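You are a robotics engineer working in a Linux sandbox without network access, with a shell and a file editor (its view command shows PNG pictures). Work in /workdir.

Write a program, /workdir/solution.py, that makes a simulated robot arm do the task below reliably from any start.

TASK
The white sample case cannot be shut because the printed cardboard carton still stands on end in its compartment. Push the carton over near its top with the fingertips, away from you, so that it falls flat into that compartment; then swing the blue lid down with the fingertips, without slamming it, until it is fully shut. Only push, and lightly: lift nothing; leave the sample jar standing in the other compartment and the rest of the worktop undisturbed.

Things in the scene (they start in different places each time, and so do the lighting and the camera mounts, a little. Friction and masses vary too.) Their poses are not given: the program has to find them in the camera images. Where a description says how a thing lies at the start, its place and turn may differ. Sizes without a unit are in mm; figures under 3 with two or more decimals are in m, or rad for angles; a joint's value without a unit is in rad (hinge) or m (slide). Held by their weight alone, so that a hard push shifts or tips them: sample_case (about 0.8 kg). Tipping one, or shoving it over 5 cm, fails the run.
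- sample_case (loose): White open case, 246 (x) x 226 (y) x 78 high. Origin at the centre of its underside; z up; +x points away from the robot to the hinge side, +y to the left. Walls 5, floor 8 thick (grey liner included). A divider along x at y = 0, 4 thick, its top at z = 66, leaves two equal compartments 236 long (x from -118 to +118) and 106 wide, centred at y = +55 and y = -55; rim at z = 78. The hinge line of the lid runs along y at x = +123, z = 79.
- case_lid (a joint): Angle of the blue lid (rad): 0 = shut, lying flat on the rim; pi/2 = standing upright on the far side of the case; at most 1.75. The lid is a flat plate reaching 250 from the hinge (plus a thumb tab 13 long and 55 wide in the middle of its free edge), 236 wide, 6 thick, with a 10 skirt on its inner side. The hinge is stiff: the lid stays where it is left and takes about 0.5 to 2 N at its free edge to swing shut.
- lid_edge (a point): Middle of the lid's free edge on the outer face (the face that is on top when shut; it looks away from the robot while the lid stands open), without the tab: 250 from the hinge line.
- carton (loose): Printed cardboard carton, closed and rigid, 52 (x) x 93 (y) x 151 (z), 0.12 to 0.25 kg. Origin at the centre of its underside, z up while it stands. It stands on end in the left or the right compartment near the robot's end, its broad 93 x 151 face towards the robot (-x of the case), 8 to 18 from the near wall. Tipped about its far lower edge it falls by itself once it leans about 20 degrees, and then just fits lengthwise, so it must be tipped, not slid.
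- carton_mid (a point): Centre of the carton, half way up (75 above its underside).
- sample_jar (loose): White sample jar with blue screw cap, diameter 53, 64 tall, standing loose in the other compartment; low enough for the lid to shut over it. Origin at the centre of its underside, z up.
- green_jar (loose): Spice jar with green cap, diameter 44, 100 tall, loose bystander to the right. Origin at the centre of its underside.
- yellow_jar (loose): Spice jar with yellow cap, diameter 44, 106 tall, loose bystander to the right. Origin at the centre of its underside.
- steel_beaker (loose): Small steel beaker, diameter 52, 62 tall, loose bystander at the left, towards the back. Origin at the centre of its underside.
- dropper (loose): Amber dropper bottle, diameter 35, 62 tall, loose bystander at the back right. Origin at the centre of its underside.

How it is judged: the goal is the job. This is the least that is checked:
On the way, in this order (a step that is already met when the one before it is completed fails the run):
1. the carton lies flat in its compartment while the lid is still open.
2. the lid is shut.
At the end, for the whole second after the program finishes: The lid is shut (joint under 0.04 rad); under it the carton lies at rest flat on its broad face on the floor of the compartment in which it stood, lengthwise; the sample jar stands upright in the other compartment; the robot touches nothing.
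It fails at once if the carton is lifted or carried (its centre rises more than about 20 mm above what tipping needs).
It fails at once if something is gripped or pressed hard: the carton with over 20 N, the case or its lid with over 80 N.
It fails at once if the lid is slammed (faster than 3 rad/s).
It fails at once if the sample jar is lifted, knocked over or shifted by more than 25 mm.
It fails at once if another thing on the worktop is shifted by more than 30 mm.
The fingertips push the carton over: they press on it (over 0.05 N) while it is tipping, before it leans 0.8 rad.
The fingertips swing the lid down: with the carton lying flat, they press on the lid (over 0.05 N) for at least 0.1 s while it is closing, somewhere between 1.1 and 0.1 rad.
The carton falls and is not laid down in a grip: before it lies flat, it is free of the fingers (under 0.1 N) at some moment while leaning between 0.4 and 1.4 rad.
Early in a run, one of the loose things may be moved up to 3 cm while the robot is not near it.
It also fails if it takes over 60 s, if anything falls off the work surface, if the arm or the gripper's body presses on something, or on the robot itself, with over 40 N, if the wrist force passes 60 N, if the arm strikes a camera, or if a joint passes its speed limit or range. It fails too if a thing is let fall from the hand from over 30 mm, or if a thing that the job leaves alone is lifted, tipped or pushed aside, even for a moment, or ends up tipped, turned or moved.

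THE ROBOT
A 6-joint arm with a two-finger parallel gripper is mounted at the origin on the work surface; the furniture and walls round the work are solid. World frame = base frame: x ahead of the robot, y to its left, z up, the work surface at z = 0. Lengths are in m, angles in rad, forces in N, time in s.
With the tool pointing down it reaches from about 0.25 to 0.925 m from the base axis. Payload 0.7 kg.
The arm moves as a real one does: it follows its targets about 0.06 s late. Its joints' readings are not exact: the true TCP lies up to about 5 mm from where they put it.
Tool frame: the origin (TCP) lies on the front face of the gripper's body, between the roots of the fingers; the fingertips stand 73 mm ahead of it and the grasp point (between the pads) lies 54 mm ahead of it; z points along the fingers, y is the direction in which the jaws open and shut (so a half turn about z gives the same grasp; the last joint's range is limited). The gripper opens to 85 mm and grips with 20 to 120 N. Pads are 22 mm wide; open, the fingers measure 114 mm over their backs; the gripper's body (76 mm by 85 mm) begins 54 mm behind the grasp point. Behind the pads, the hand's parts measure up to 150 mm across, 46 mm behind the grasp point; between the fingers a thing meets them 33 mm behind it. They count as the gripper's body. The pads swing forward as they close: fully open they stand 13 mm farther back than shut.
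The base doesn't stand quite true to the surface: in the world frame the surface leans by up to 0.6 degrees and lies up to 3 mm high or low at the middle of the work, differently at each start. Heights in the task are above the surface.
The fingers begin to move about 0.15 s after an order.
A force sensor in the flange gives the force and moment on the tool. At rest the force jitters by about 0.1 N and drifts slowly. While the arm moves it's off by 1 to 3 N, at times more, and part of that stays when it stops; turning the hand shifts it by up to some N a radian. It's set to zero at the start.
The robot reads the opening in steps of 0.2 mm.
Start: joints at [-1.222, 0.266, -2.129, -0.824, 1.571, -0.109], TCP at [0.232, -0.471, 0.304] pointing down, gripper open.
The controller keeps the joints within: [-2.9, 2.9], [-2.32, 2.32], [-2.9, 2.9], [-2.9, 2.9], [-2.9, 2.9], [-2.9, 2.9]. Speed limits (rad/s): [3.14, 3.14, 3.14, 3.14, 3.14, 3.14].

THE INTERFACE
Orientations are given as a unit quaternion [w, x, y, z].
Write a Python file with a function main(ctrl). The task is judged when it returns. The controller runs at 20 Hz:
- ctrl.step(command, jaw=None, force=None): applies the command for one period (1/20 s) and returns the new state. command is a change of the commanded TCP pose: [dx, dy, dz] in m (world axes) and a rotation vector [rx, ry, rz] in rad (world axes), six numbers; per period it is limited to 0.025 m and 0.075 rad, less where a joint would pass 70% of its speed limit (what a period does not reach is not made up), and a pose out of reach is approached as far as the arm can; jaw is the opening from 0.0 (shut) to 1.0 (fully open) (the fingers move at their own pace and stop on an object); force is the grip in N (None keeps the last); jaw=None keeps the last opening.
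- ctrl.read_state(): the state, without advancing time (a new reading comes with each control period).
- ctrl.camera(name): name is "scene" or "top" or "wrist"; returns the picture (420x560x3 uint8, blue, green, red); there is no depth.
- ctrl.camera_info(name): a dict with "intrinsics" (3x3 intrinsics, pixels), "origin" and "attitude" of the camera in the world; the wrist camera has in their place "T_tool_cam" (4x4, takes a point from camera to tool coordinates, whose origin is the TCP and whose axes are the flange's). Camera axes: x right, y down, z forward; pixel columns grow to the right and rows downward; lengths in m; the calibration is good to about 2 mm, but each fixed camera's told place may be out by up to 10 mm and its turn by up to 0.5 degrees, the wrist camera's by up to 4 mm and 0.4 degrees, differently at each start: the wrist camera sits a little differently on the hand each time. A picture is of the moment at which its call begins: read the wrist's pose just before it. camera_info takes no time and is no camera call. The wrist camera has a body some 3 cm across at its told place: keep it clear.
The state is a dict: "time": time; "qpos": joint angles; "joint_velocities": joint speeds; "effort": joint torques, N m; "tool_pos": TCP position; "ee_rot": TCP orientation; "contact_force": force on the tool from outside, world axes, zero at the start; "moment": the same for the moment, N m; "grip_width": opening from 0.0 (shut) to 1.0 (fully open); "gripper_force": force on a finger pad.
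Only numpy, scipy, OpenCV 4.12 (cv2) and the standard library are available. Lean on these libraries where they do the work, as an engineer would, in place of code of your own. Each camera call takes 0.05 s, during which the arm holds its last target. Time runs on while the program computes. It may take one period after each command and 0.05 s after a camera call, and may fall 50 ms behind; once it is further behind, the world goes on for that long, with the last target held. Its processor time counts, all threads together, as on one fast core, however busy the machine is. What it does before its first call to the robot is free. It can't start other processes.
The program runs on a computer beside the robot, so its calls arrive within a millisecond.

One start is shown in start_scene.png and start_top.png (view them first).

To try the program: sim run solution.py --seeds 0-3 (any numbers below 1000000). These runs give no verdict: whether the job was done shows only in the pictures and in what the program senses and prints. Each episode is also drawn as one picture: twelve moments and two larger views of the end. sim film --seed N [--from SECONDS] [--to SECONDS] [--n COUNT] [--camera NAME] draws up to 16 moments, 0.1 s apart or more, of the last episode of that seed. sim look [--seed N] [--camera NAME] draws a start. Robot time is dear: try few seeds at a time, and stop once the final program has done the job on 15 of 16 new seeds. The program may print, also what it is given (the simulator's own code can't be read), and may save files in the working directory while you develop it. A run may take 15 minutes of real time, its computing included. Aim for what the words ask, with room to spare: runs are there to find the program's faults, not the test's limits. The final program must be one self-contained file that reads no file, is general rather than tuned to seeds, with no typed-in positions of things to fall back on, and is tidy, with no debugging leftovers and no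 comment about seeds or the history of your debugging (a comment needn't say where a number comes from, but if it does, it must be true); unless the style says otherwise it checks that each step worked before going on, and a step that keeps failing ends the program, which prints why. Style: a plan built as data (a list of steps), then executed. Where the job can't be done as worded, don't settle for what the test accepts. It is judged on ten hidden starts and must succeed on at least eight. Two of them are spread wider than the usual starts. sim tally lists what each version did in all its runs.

View /workdir/start_scene.png

View /workdir/start_top.png

```bash
cd /workdir; ls -la; sim --help; sim run --help; sim look --help; sim film --help; nproc; python3 -c "import cv2,scipy;print(cv2.__version__,scipy.__version__)"
```

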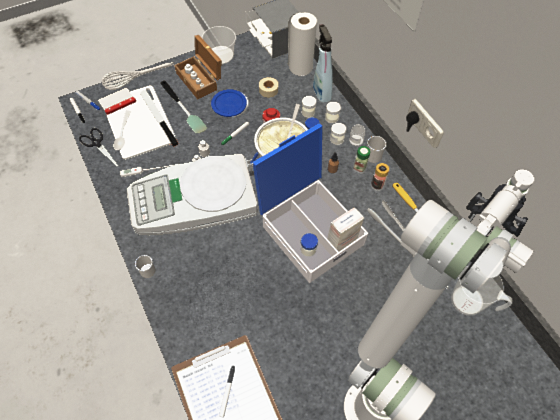

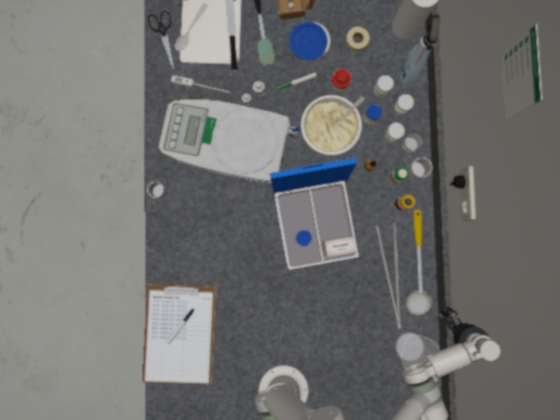

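```text
total 612
drwxr-xr-x  3 agent agent   4096 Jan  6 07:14 .
drwxr-xr-x 23 root  root    4096 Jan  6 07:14 ..
drwxr-xr-x  2 agent agent   4096 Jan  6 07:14 pics
-rw-r--r--  1 agent agent 374550 Jan  1  1970 start_scene.png
-rw-r--r--  1 agent agent 235531 Jan  1  1970 start_top.png
usage: sim [-h] {run,look,film,tally} ...

positional arguments:
  {run,look,film,tally}

options:
  -h, --help            show this help message and exit
usage: sim run [-h] [--seeds SEEDS] [--film] program

positional arguments:
  program

options:
  -h, --help     show this help message and exit
  --seeds SEEDS
  --film
usage: sim look [-h] [--seed SEED] [--camera CAMERA]

options:
  -h, --help       show this help message and exit
  --seed SEED
  --camera CAMERA
usage: sim film [-h] [--seed SEED] [--from START] [--to STOP] [--n N]
                [--camera CAMERA]

options:
  -h, --help       show this help message and exit
  --seed SEED
  --from START
  --to STOP
  --n N
  --camera CAMERA
4
4.12.0 1.16.1
```

```bash
cd /workdir; for s in 1 2 3 4 5 6; do for c in scene top; do sim look --seed $s --camera $c; done; done; sim look --seed 1 --camera wrist; ls pics
```

```bash
cd /workdir; mkdir -p data; cat > dump.py <<'E'
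import numpy as np, cv2, pickle, time
def main(ctrl):
    s=ctrl.read_state(); print(s)
    d={'s':s}
    for c in ['scene','top','wrist']:
        d[c]=ctrl.camera(c); d[c+'_i']=ctrl.camera_info(c); print(c,d[c+'_i'])
    pickle.dump(d,open('/workdir/data/d_%d.pkl'%int(time.time()*1000),'wb'))
E
sim run dump.py --seeds 0; ls data pics
```

```text
picture: /workdir/pics/look_1.png
picture: /workdir/pics/look_2.png
picture: /workdir/pics/look_3.png
picture: /workdir/pics/look_4.png
picture: /workdir/pics/look_5.png
picture: /workdir/pics/look_6.png
picture: /workdir/pics/look_7.png
picture: /workdir/pics/look_8.png
picture: /workdir/pics/look_9.png
picture: /workdir/pics/look_10.png
picture: /workdir/pics/look_11.png
picture: /workdir/pics/look_12.png
picture: /workdir/pics/look_13.png
look_1.png
look_10.png
look_11.png
look_12.png
look_13.png
look_2.png
look_3.png
look_4.png
look_5.png
look_6.png
look_7.png
look_8.png
look_9.png
```

```text
seed 0: ran (1.45 s)
  peaks (forces smoothed over 0.04 s; joint_speed as a share of its limit): {'wrist_N': 0.02, 'joint_speed': 0.0}
  printed:
    {'time': 0.0, 'qpos': array([-1.22210654,  0.26619849, -2.12905543, -0.8231313 ,  1.57079936,
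           -0.10912086]), 'joint_velocities': array([ 8.52107532e-04, -4.56969409e-04, -1.69709778e-03,  7.27952382e-05,
           -1.78848030e-03, -6.56435593e-05]), 'effort': array([-3.04335917e-03, -2.12463857e+01,  9.26856969e+00, -2.58151726e+00,
           -9.42349295e-03,  2.30540825e-02]), 'tool_pos': array([ 0.23195346, -0.47073455,  0.30339859]), 'ee_rot': array([-4.10714252e-04,  8.49112665e-01, -5.28211361e-01, -5.20655511e-04]), 'contact_force': array([0., 0., 0.]), 'moment': array([-4.96448958e-05, -6.98519544e-04,  4.22541737e-04]), 'gripper_force': 0.0, 'grip_width': 1.0008196721311475}
    scene {'intrinsics': array([[516.4809113 ,   0.        , 275.64634307],
           [  0.        , 516.4809113 , 209.59160053],
           [  0.        ,   0.        ,   1.        ]]), 'origin': array([-0.0918988 ,  0.32214324,  1.47870479]), 'attitude': array([ 0.13645467, -0.47561689,  0.84103398, -0.21870195])}
    top {'intrinsics': array([[451.4199017 ,   0.        , 289.6849929 ],
           [  0.        , 451.4199017 , 208.43174696],
           [  0.        ,   0.        ,   1.        ]]), 'origin': array([ 0.50845582, -0.0045633 ,  1.51743595]), 'attitude': array([ 0.02395538, -0.70664471,  0.70685399, -0.02090044])}
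    wrist {'intrinsics': array([[301.76273859,   0.        , 275.50741277],
           [  0.        , 301.76273859, 210.83101339],
           [  0.        ,   0.        ,   1.        ]]), 'T_tool_cam': array([[-1.15011312e-03, -9.59234949e-01, -2.82607484e-01,
             7.19907431e-02],
           [ 9.99999323e-01, -1.15309176e-03, -1.55786475e-04,
             1.90350098e-02],
           [-1.76436529e-04, -2.82607472e-01,  9.59235626e-01,
            -6.99969453e-02],
           [ 0.00000000e+00,  0.00000000e+00,  0.00000000e+00,
             1.00000000e+00]])}
1 run
data:
d_1799219728464.pkl

pics:
look_1.png
look_10.png
look_11.png
look_12.png
look_13.png
look_2.png
look_3.png
look_4.png
look_5.png
look_6.png
look_7.png
look_8.png
look_9.png
```

```bash
cd /workdir; python3 -c "
import cv2,numpy as np
L=[cv2.imread('pics/look_%d.png'%i) for i in range(1,14)]
print([l.shape for l in L])
cv2.imwrite('a.png',np.vstack([np.hstack(L[0:6:2]),np.hstack(L[1:6:2])]))
cv2.imwrite('b.png',np.vstack([np.hstack(L[6:12:2]),np.hstack(L[7:12:2])]))
"
```

View /workdir/a.png

View /workdir/b.png

View /workdir/pics/look_13.png

```text
[(420, 560, 3), (420, 560, 3), (420, 560, 3), (420, 560, 3), (420, 560, 3), (420, 560, 3), (420, 560, 3), (420, 560, 3), (420, 560, 3), (420, 560, 3), (420, 560, 3), (420, 560, 3), (420, 560, 3)]
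```

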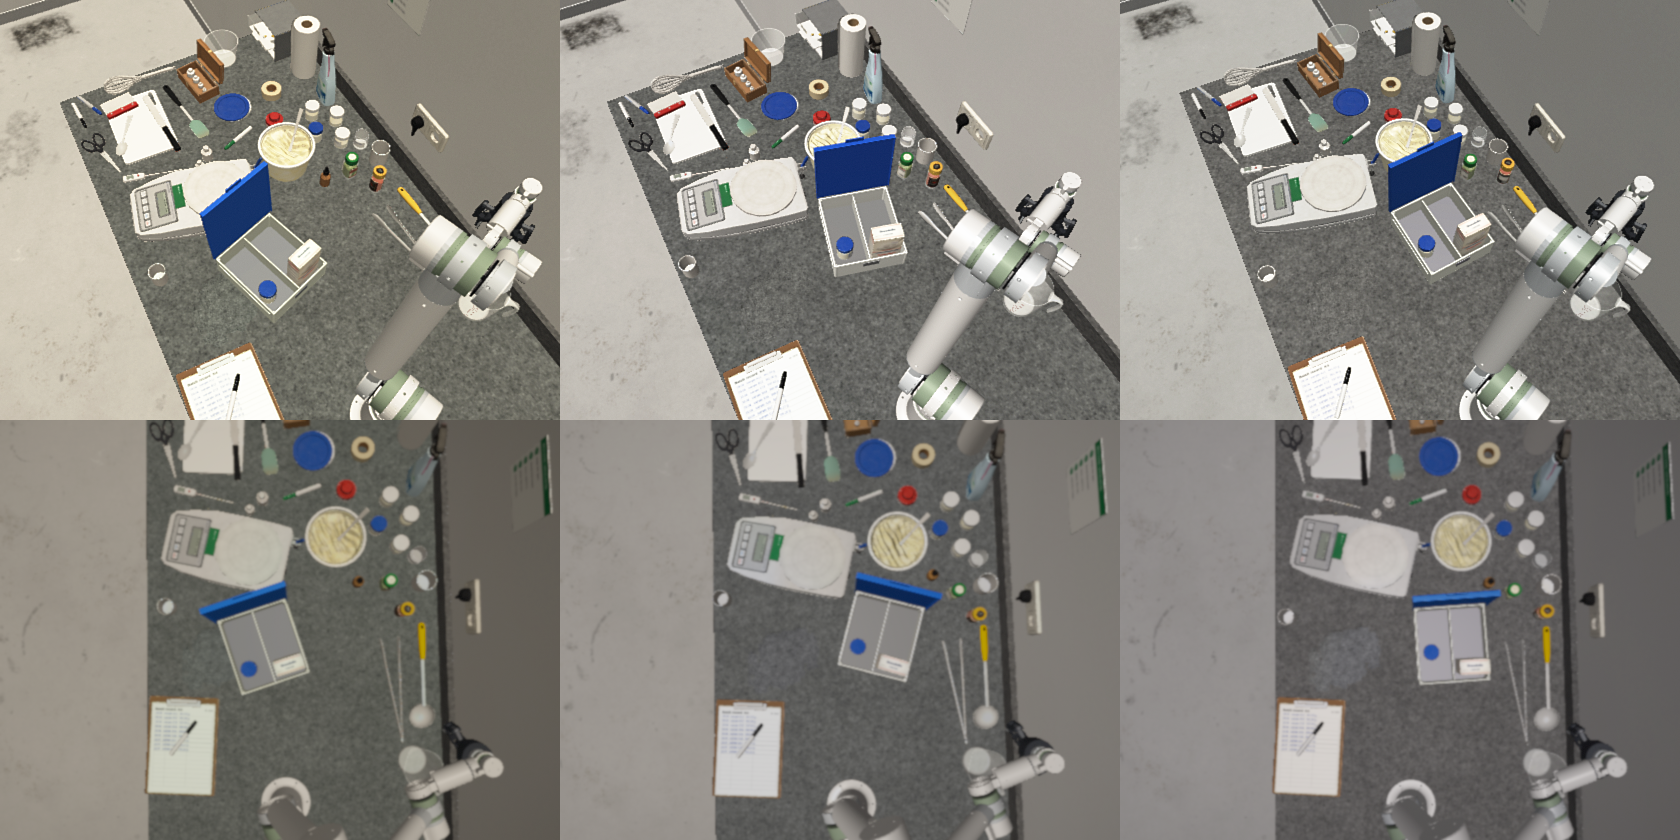

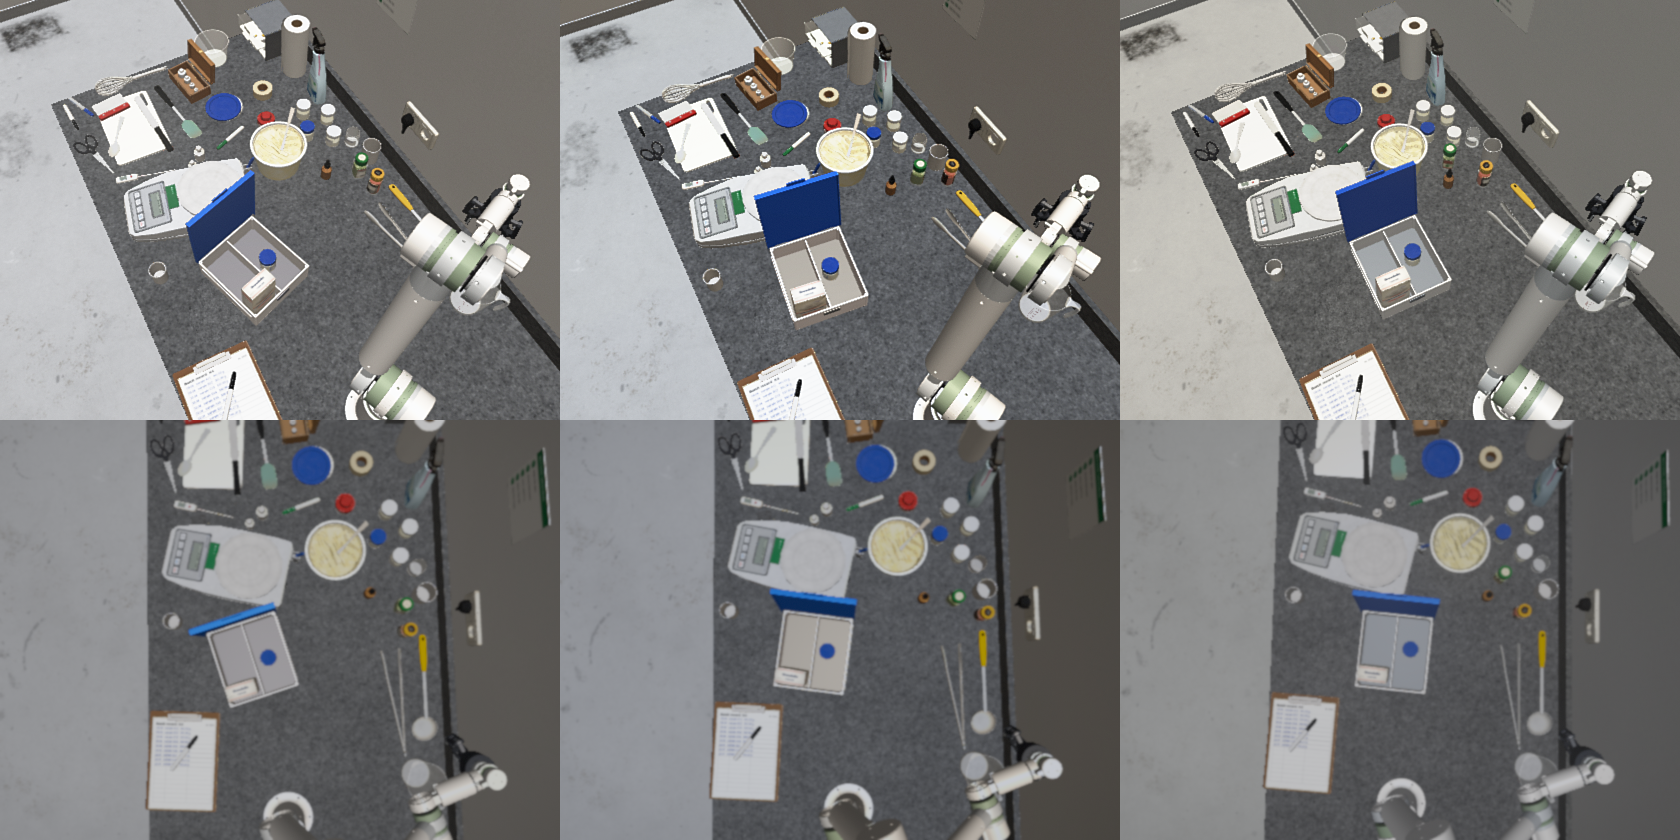

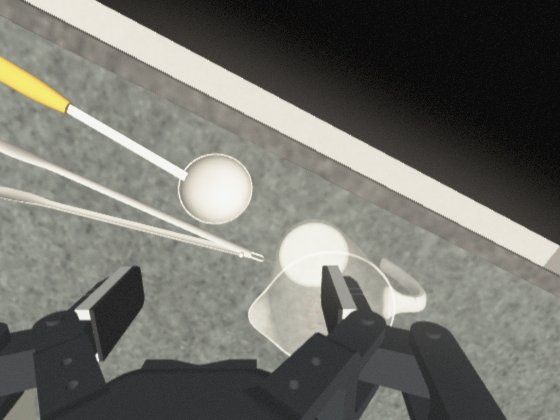

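```bash
cd /workdir; cat > proto.py <<'E'
import numpy as np, cv2, pickle, glob, time
from scipy.spatial.transform import Rotation as Rot
def qrot(q): return Rot.from_quat(np.roll(q,-1)).as_matrix()
def proj(K,R,o,P):
    c=(P-o)@R
    return c[...,:2]/c[...,2:]*K[0,0]+K[:2,2]
def find(img,K,R,o,res=0.003):
    xs=np.arange(0.15,0.95,res); ys=np.arange(-0.45,0.45,res)
    X,Y=np.meshgrid(xs,ys); uv=proj(K,R,o,np.dstack([X,Y,np.full_like(X,0.078)])).astype(np.float32)
    g=cv2.remap(img.min(2).astype(np.float32),uv[...,0],uv[...,1],cv2.INTER_LINEAR)
    g=np.log(g+20)
    ridge=np.clip(cv2.morphologyEx(g,cv2.MORPH_TOPHAT,cv2.getStructuringElement(cv2.MORPH_ELLIPSE,(7,7))),0,0.2)
    out=[]
    for yaw in np.radians(np.arange(-50,51,2)):
        n=61; T=np.zeros((2*n+1,2*n+1),np.float32)
        c,s=np.cos(yaw),np.sin(yaw); M=np.array([[c,-s],[s,c]])
        a,b=.1205,.1105
        for p,q in [((-a,-b),(a,-b)),((-a,b),(a,b)),((-a,-b),(-a,b)),((a,-b),(a,b)),((-a,0),(a,0))]:
            f=lambda p:tuple(np.round((M@p/res+n)*16).astype(int))
            cv2.line(T,f(p),f(q),1,1,cv2.LINE_8,4)
        T=cv2.GaussianBlur(T,(0,0),1)
        m=cv2.matchTemplate(ridge,T,cv2.TM_CCOEFF_NORMED)
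        _,v,_,l=cv2.minMaxLoc(m); out.append((v,xs[l[0]+n],ys[l[1]+n],yaw))
    out.sort(reverse=True)
    other=[o_ for o_ in out if np.hypot(o_[1]-out[0][1],o_[2]-out[0][2])>0.04]
    return out[0],other[0][0] if other else 0
if __name__=='__main__':
    d=pickle.load(open(sorted(glob.glob('data/d_*'))[0],'rb'))
    for cam,idx in (('top',range(2,13,2)),('scene',range(1,13,2))):
        i=d[cam+'_i']
        for img in [d[cam]]+[cv2.imread('pics/look_%d.png'%k) for k in idx]:
            t=time.time(); r=find(img,i['intrinsics'],qrot(i['attitude']),i['origin']); print(cam,np.round(r[0],3),round(r[1],3),round(time.time()-t,2))
E
python3 proto.py
```

```text
top [ 0.791  0.552 -0.12  -0.349] 0.226 0.07
top [0.796 0.543 0.087 0.314] 0.19 0.06
top [ 0.776  0.576 -0.096 -0.244] 0.224 0.06
top [ 0.5    0.552 -0.132  0.07 ] 0.222 0.06
top [0.708 0.504 0.123 0.314] 0.198 0.06
top [ 0.595  0.525  0.12  -0.14 ] 0.235 0.06
top [ 0.687  0.525  0.054 -0.105] 0.214 0.06
scene [ 0.653  0.537 -0.117 -0.349] 0.168 0.06
scene [0.57  0.471 0.042 0.244] 0.174 0.06
scene [ 0.577  0.528 -0.099 -0.314] 0.158 0.06
scene [ 0.497  0.492 -0.15  -0.035] 0.181 0.06
scene [0.583 0.489 0.09  0.244] 0.146 0.06
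scene [ 0.556  0.465  0.09  -0.175] 0.2 0.06
scene [ 0.539  0.462  0.018 -0.105] 0.182 0.06
```

```bash
cd /workdir; cat proto.py | sed '/^if __name__/,$d' > ex.py; cat >> ex.py <<'E'
def main(ctrl):
    log=[];shots=[]
    def snap(cams):
        for c in cams:
            s=ctrl.read_state(); shots.append((c,s,ctrl.camera_info(c),ctrl.camera(c)))
    def move(p,R,T):
        s=ctrl.read_state(); dp=p-s['tool_pos']; dr=Rot.from_matrix(R@qrot(s['ee_rot']).T).as_rotvec()
        n=int(T*20); u=np.linspace(0,1,n+1); u=np.diff(u*u*(3-2*u))
        for k in u: log.append(ctrl.step(np.r_[dp*k,dr*k],jaw=0.0))
        for k in range(6): log.append(ctrl.step(np.zeros(6)))
        s=log[-1]; print(np.round(p-s['tool_pos'],4),np.round(s['qpos'],2),np.round(s['contact_force'],2))
    snap(['top','scene'])
    _,_,i,img=shots[0]
    (v,x,y,yaw),_=find(img,i['intrinsics'],qrot(i['attitude']),i['origin']); print(v,x,y,yaw)
    Rc=Rot.from_euler('z',yaw).as_matrix(); o=np.array([x,y,0])
    def ori(t): return Rc@Rot.from_euler('y',-t).as_matrix()@np.diag([1,-1,-1.])
    s=ctrl.read_state()
    move(s['tool_pos']+[0.02,0.05,0.12],qrot(s['ee_rot']),1)
    move(o+Rc@[-.17,0,.44],ori(0.5),2.5); snap(['wrist','top','scene'])
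    move(o+Rc@[-.10,0,.44],ori(0.25),1.2); snap(['wrist'])
    move(o+Rc@[-.16,0,.32],ori(0.25),1.2); snap(['wrist'])
    move(o+Rc@[-.05,0,.47],ori(0.),1.5); snap(['wrist'])
    move(o+Rc@[.19,0,.46],ori(0.),1.5); snap(['wrist','scene'])
    pickle.dump((log,shots,(x,y,yaw)),open('/workdir/data/e_%d.pkl'%int(time.time()*1000),'wb'))
E
sim run ex.py --seeds 1,2,5; cat > show.py <<'E'
import pickle,glob,cv2,numpy as np
rows=[]
for f in sorted(glob.glob('data/e_*')):
    log,shots,_=pickle.load(open(f,'rb'))
    w=[s[3] for s in shots if s[0]=='wrist']
    rows.append(np.hstack([w[0],w[1],w[2],w[4]]))
cv2.imwrite('a.png',np.vstack(rows))
E
python3 show.py
```

View /workdir/a.png

```text
seed 1: ran (12.5 s)
  peaks (forces smoothed over 0.04 s; joint_speed as a share of its limit): {'wrist_N': 1.03, 'joint_speed': 0.3}
  printed:
    0.7779881954193115 0.5070000000000003 0.07500000000000046 0.3141592653589793
    [ 0.0002  0.0003 -0.0006] [-1.15  0.02 -2.   -0.45  1.57 -0.04] [0.09 0.06 0.25]
    [-0.0001 -0.0005 -0.0002] [-0.2  -0.36 -2.52 -1.04  1.81 -0.46] [-0.75  3.76  1.34]
    [-0.0003  0.0003  0.0004] [-0.06 -0.19 -2.27 -0.74  1.66 -0.37] [-0.14  4.28  0.76]
    [-0.0002 -0.0002 -0.0007] [-0.13 -0.06 -2.65 -1.25  1.68 -0.44] [0.35 4.07 0.98]
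    [0.0007 0.0007 0.0008] [ 0.   -0.08 -1.95 -0.3   1.57 -0.31] [ 1.36  4.45 -0.05]
    [-0.0009 -0.0007  0.0012] [ 0.11  0.44 -1.34 -0.2   1.57 -0.2 ] [1.09 4.47 0.16]
seed 2: ran (12.5 s)
  peaks (forces smoothed over 0.04 s; joint_speed as a share of its limit): {'wrist_N': 1.01, 'joint_speed': 0.31}
  printed:
    0.8323552012443542 0.5580000000000004 -0.10799999999999971 -0.2792526803190927
    [ 0.0004 -0.0001 -0.0007] [-1.15  0.02 -2.   -0.45  1.57 -0.04] [-0.04 -0.15 -0.01]
    [-0.0004 -0.0001  0.0001] [-0.3  -0.18 -2.45 -1.2   1.58 -0.02] [-0.5   0.54  0.77]
    [0.0001 0.0004 0.0007] [-0.3  -0.06 -2.17 -0.79  1.57 -0.02] [-0.51  0.45  0.37]
    [-0.0007 -0.0005 -0.0011] [-0.3   0.07 -2.54 -1.29  1.57 -0.02] [-0.45  0.91  0.66]
    [0.0009 0.0014 0.0005] [-0.3   0.04 -1.83 -0.3   1.57 -0.01] [ 0.1   0.78 -0.44]
    [-0.0012 -0.0006  0.0016] [-0.29  0.57 -1.12 -0.12  1.57 -0.01] [-0.25  0.76 -0.15]
seed 5: ran (12.5 s)
  peaks (forces smoothed over 0.04 s; joint_speed as a share of its limit): {'wrist_N': 1.01, 'joint_speed': 0.35}
  printed:
    0.6527970433235168 0.5160000000000003 0.10500000000000048 -0.13962634015954636
    [ 0.0003  0.0001 -0.0011] [-1.15  0.02 -2.   -0.45  1.57 -0.04] [ 0.11 -0.8  -0.  ]
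    [ 0.0003 -0.0002  0.0006] [ 0.28 -0.25 -2.48 -1.12  1.38  0.37] [-3.02 -1.68 -1.21]
    [-0.0006  0.0002  0.    ] [ 0.17 -0.14 -2.23 -0.76  1.49  0.3 ] [-1.82 -1.95 -0.56]
    [-0.0004  0.0005 -0.0002] [ 0.22  0.01 -2.59 -1.27  1.48  0.35] [-1.8  -1.96 -0.23]
    [ 0.0011 -0.0007  0.0006] [ 0.12 -0.04 -1.92 -0.3   1.57  0.26] [-1.03 -1.14  0.26]
    [-0.0012  0.0007  0.0012] [ 0.03  0.46 -1.31 -0.19  1.57  0.17] [-1.3  -1.19  0.18]
seed 1 drawn, picture: /workdir/pics/film_4_1.png
seed 2 drawn, picture: /workdir/pics/film_4_2.png
seed 5 drawn, picture: /workdir/pics/film_4_5.png
3 run
```

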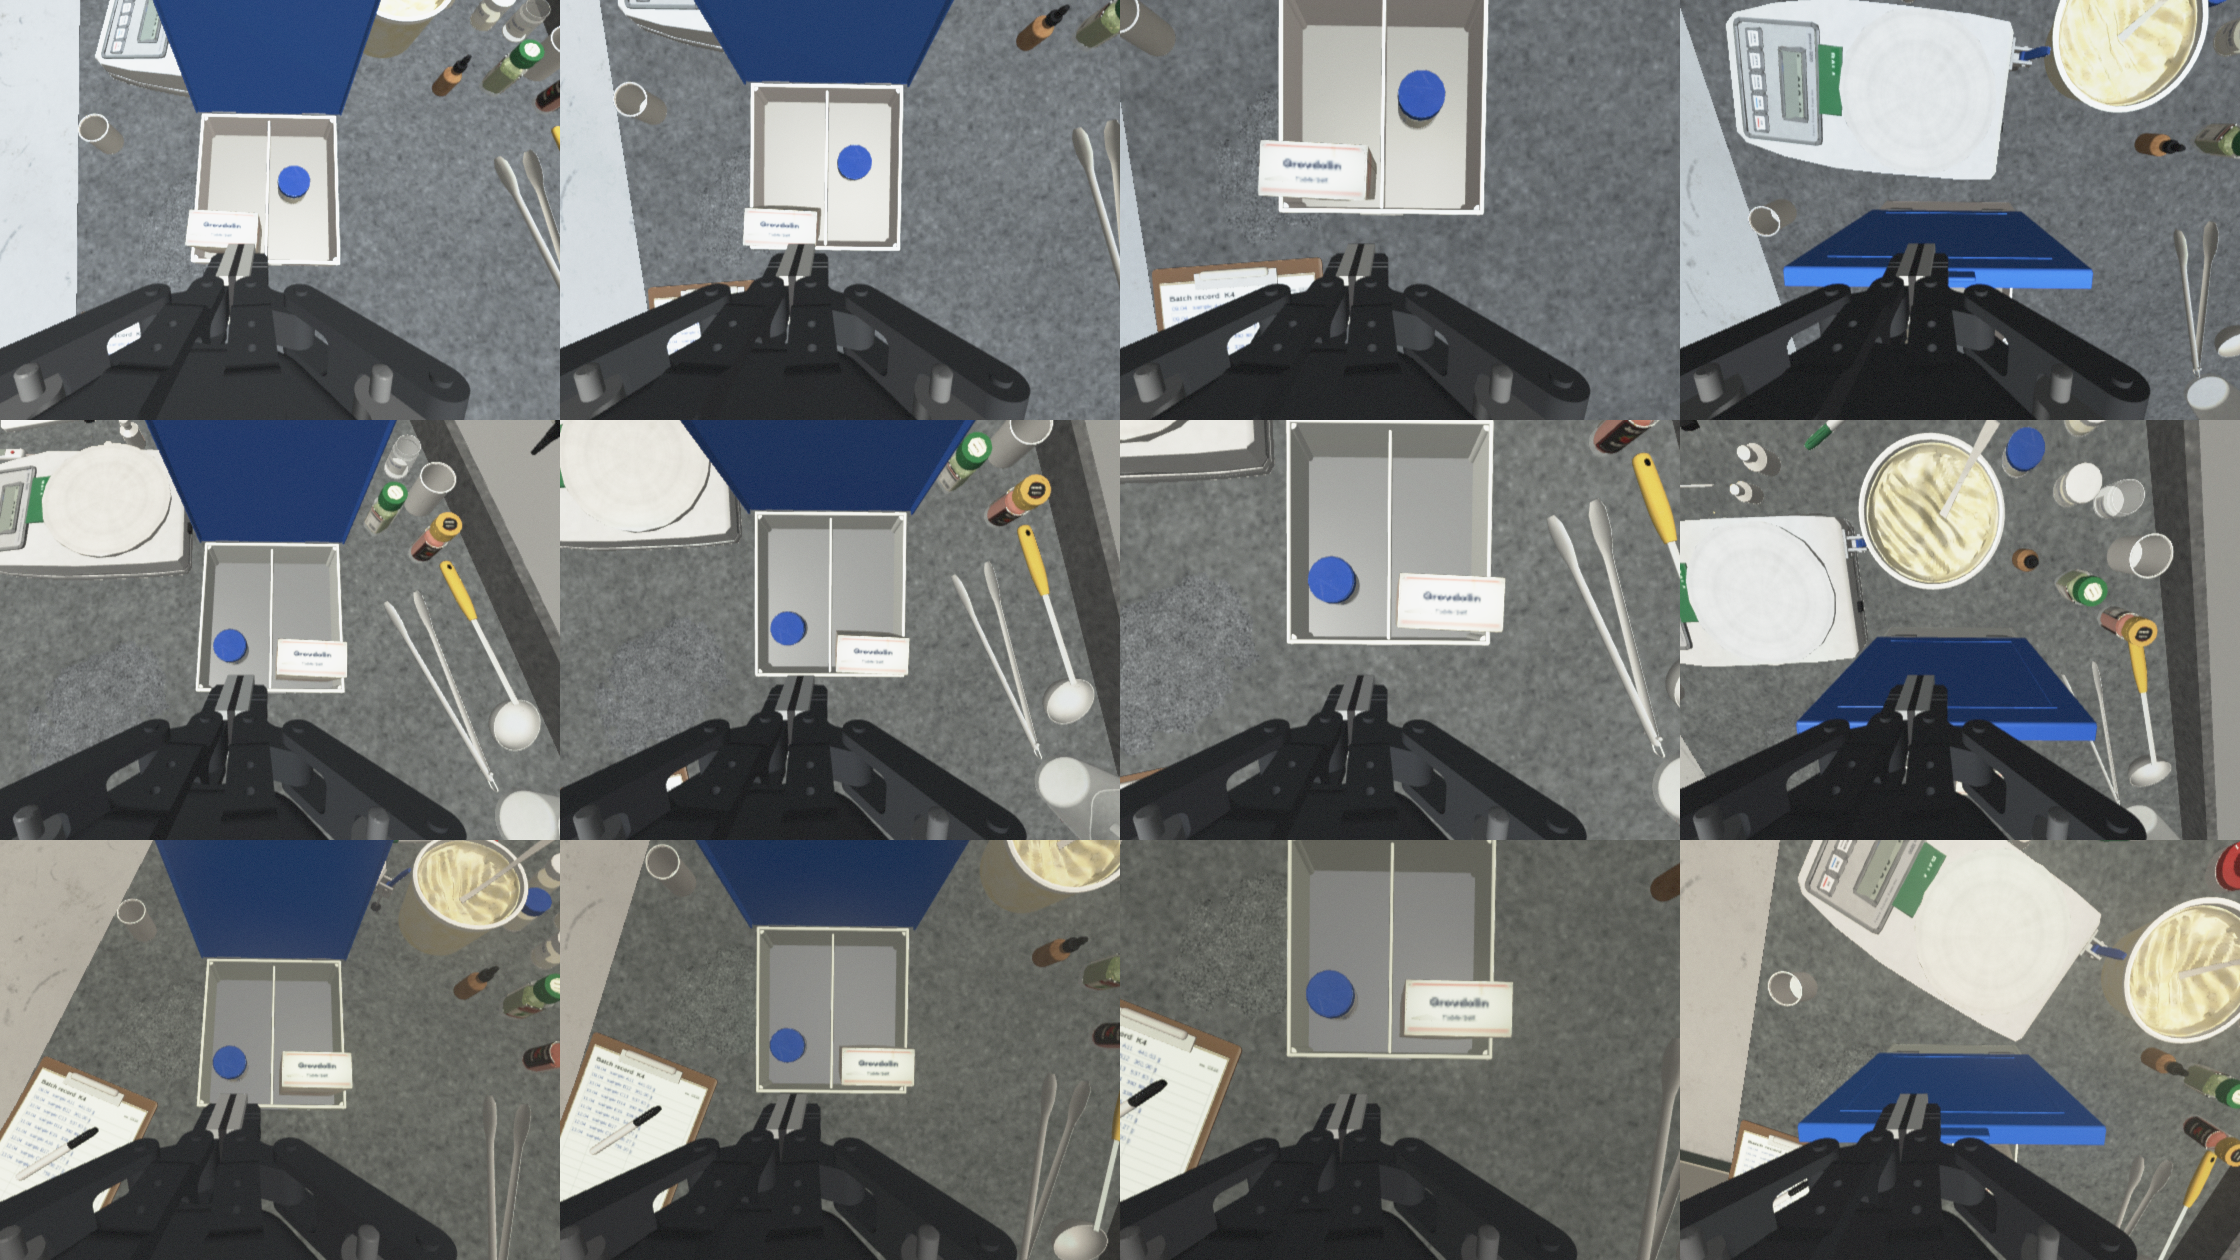

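```bash
cd /workdir; cat > kin.py <<'E'
import pickle,glob,numpy as np
from scipy.spatial.transform import Rotation as Rot
from scipy.optimize import least_squares
from proto import qrot
S=[s for f in glob.glob('data/e_*') for s in pickle.load(open(f,'rb'))[0]][::4]
E_=lambda a,t:Rot.from_euler(a,t).as_matrix()
def fk(q,L,sg=(1,1,0)):
    R=E_('z',q[0]); p=np.array([0,0,L[0]])+R@[L[6],L[3],0]
    R=R@E_('y',q[1]); p=p+R@[0,0,L[1]]
    R=R@E_('y',-q[2]); p=p+R@[0,0,L[2]]
    R=R@E_('y',q[3]); p=p+R@[0,0,L[4]]
    R=R@E_('z',sg[0]*(q[4]-np.pi/2))@E_('y',np.pi/2); p=p+R@[0,0,L[5]]
    return p,R@E_('z',sg[1]*q[5]+sg[2])
if __name__=='__main__':
  for a in(1,-1):
    r=least_squares(lambda L:np.concatenate([fk(s['qpos'],L,(a,1,0))[0]-s['tool_pos'] for s in S]),[.1,.4,.4,.05,.1,.2,0])
    print(a,r.x.round(4),np.abs(r.fun).max())
    for b in (1,-1): print([Rot.from_matrix(fk(s['qpos'],r.x,(a,b,0))[1].T@qrot(s['ee_rot'])).as_rotvec().round(2) for s in S[::40]])
E
python3 kin.py; python3 -c "
import pickle,glob,cv2,numpy as np
f=sorted(glob.glob('data/e_*'))
sh=pickle.load(open(f[0],'rb'))[1]
w=[s[3] for s in sh if s[0]=='wrist']
cv2.imwrite('a.png',np.vstack([cv2.resize(w[4][170:330,80:440],None,fx=4,fy=4),cv2.resize(w[1][60:260,90:450],None,fx=4,fy=4)]))"
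```

View /workdir/a.png

View /workdir/pics/film_4_2.png

```text
1 [ 0.2548  0.4607  0.3438  0.0572  0.1672  0.1432 -0.    ] 8.155320863068027e-11
[array([ 0.  , -0.  ,  3.14]), array([ 0.  , -0.  ,  3.14]), array([ 0.  , -0.  ,  3.14]), array([ 0.  , -0.  ,  3.14]), array([ 0.  , -0.  ,  3.14])]
[array([ 0.  , -0.  ,  2.92]), array([ 0.  , -0.  ,  2.45]), array([-0.  ,  0.  , -2.54]), array([ 0.  , -0.  ,  2.94]), array([ 0.  , -0.  ,  3.12])]
-1 [0.1942 0.4047 0.3216 0.0602 0.167  0.036  0.0335] 0.03689299813816972
[array([ 0.  , -0.  ,  3.14]), array([-0.03,  0.1 ,  3.14]), array([-0.07, -0.23,  3.13]), array([-0.02,  0.25,  3.13]), array([ 0.  , -0.  ,  3.14])]
[array([ 0.  , -0.  ,  2.92]), array([-0.  ,  0.08,  2.44]), array([-0.  ,  0.2 , -2.53]), array([-0.  ,  0.24,  2.93]), array([ 0.  , -0.  ,  3.12])]
```

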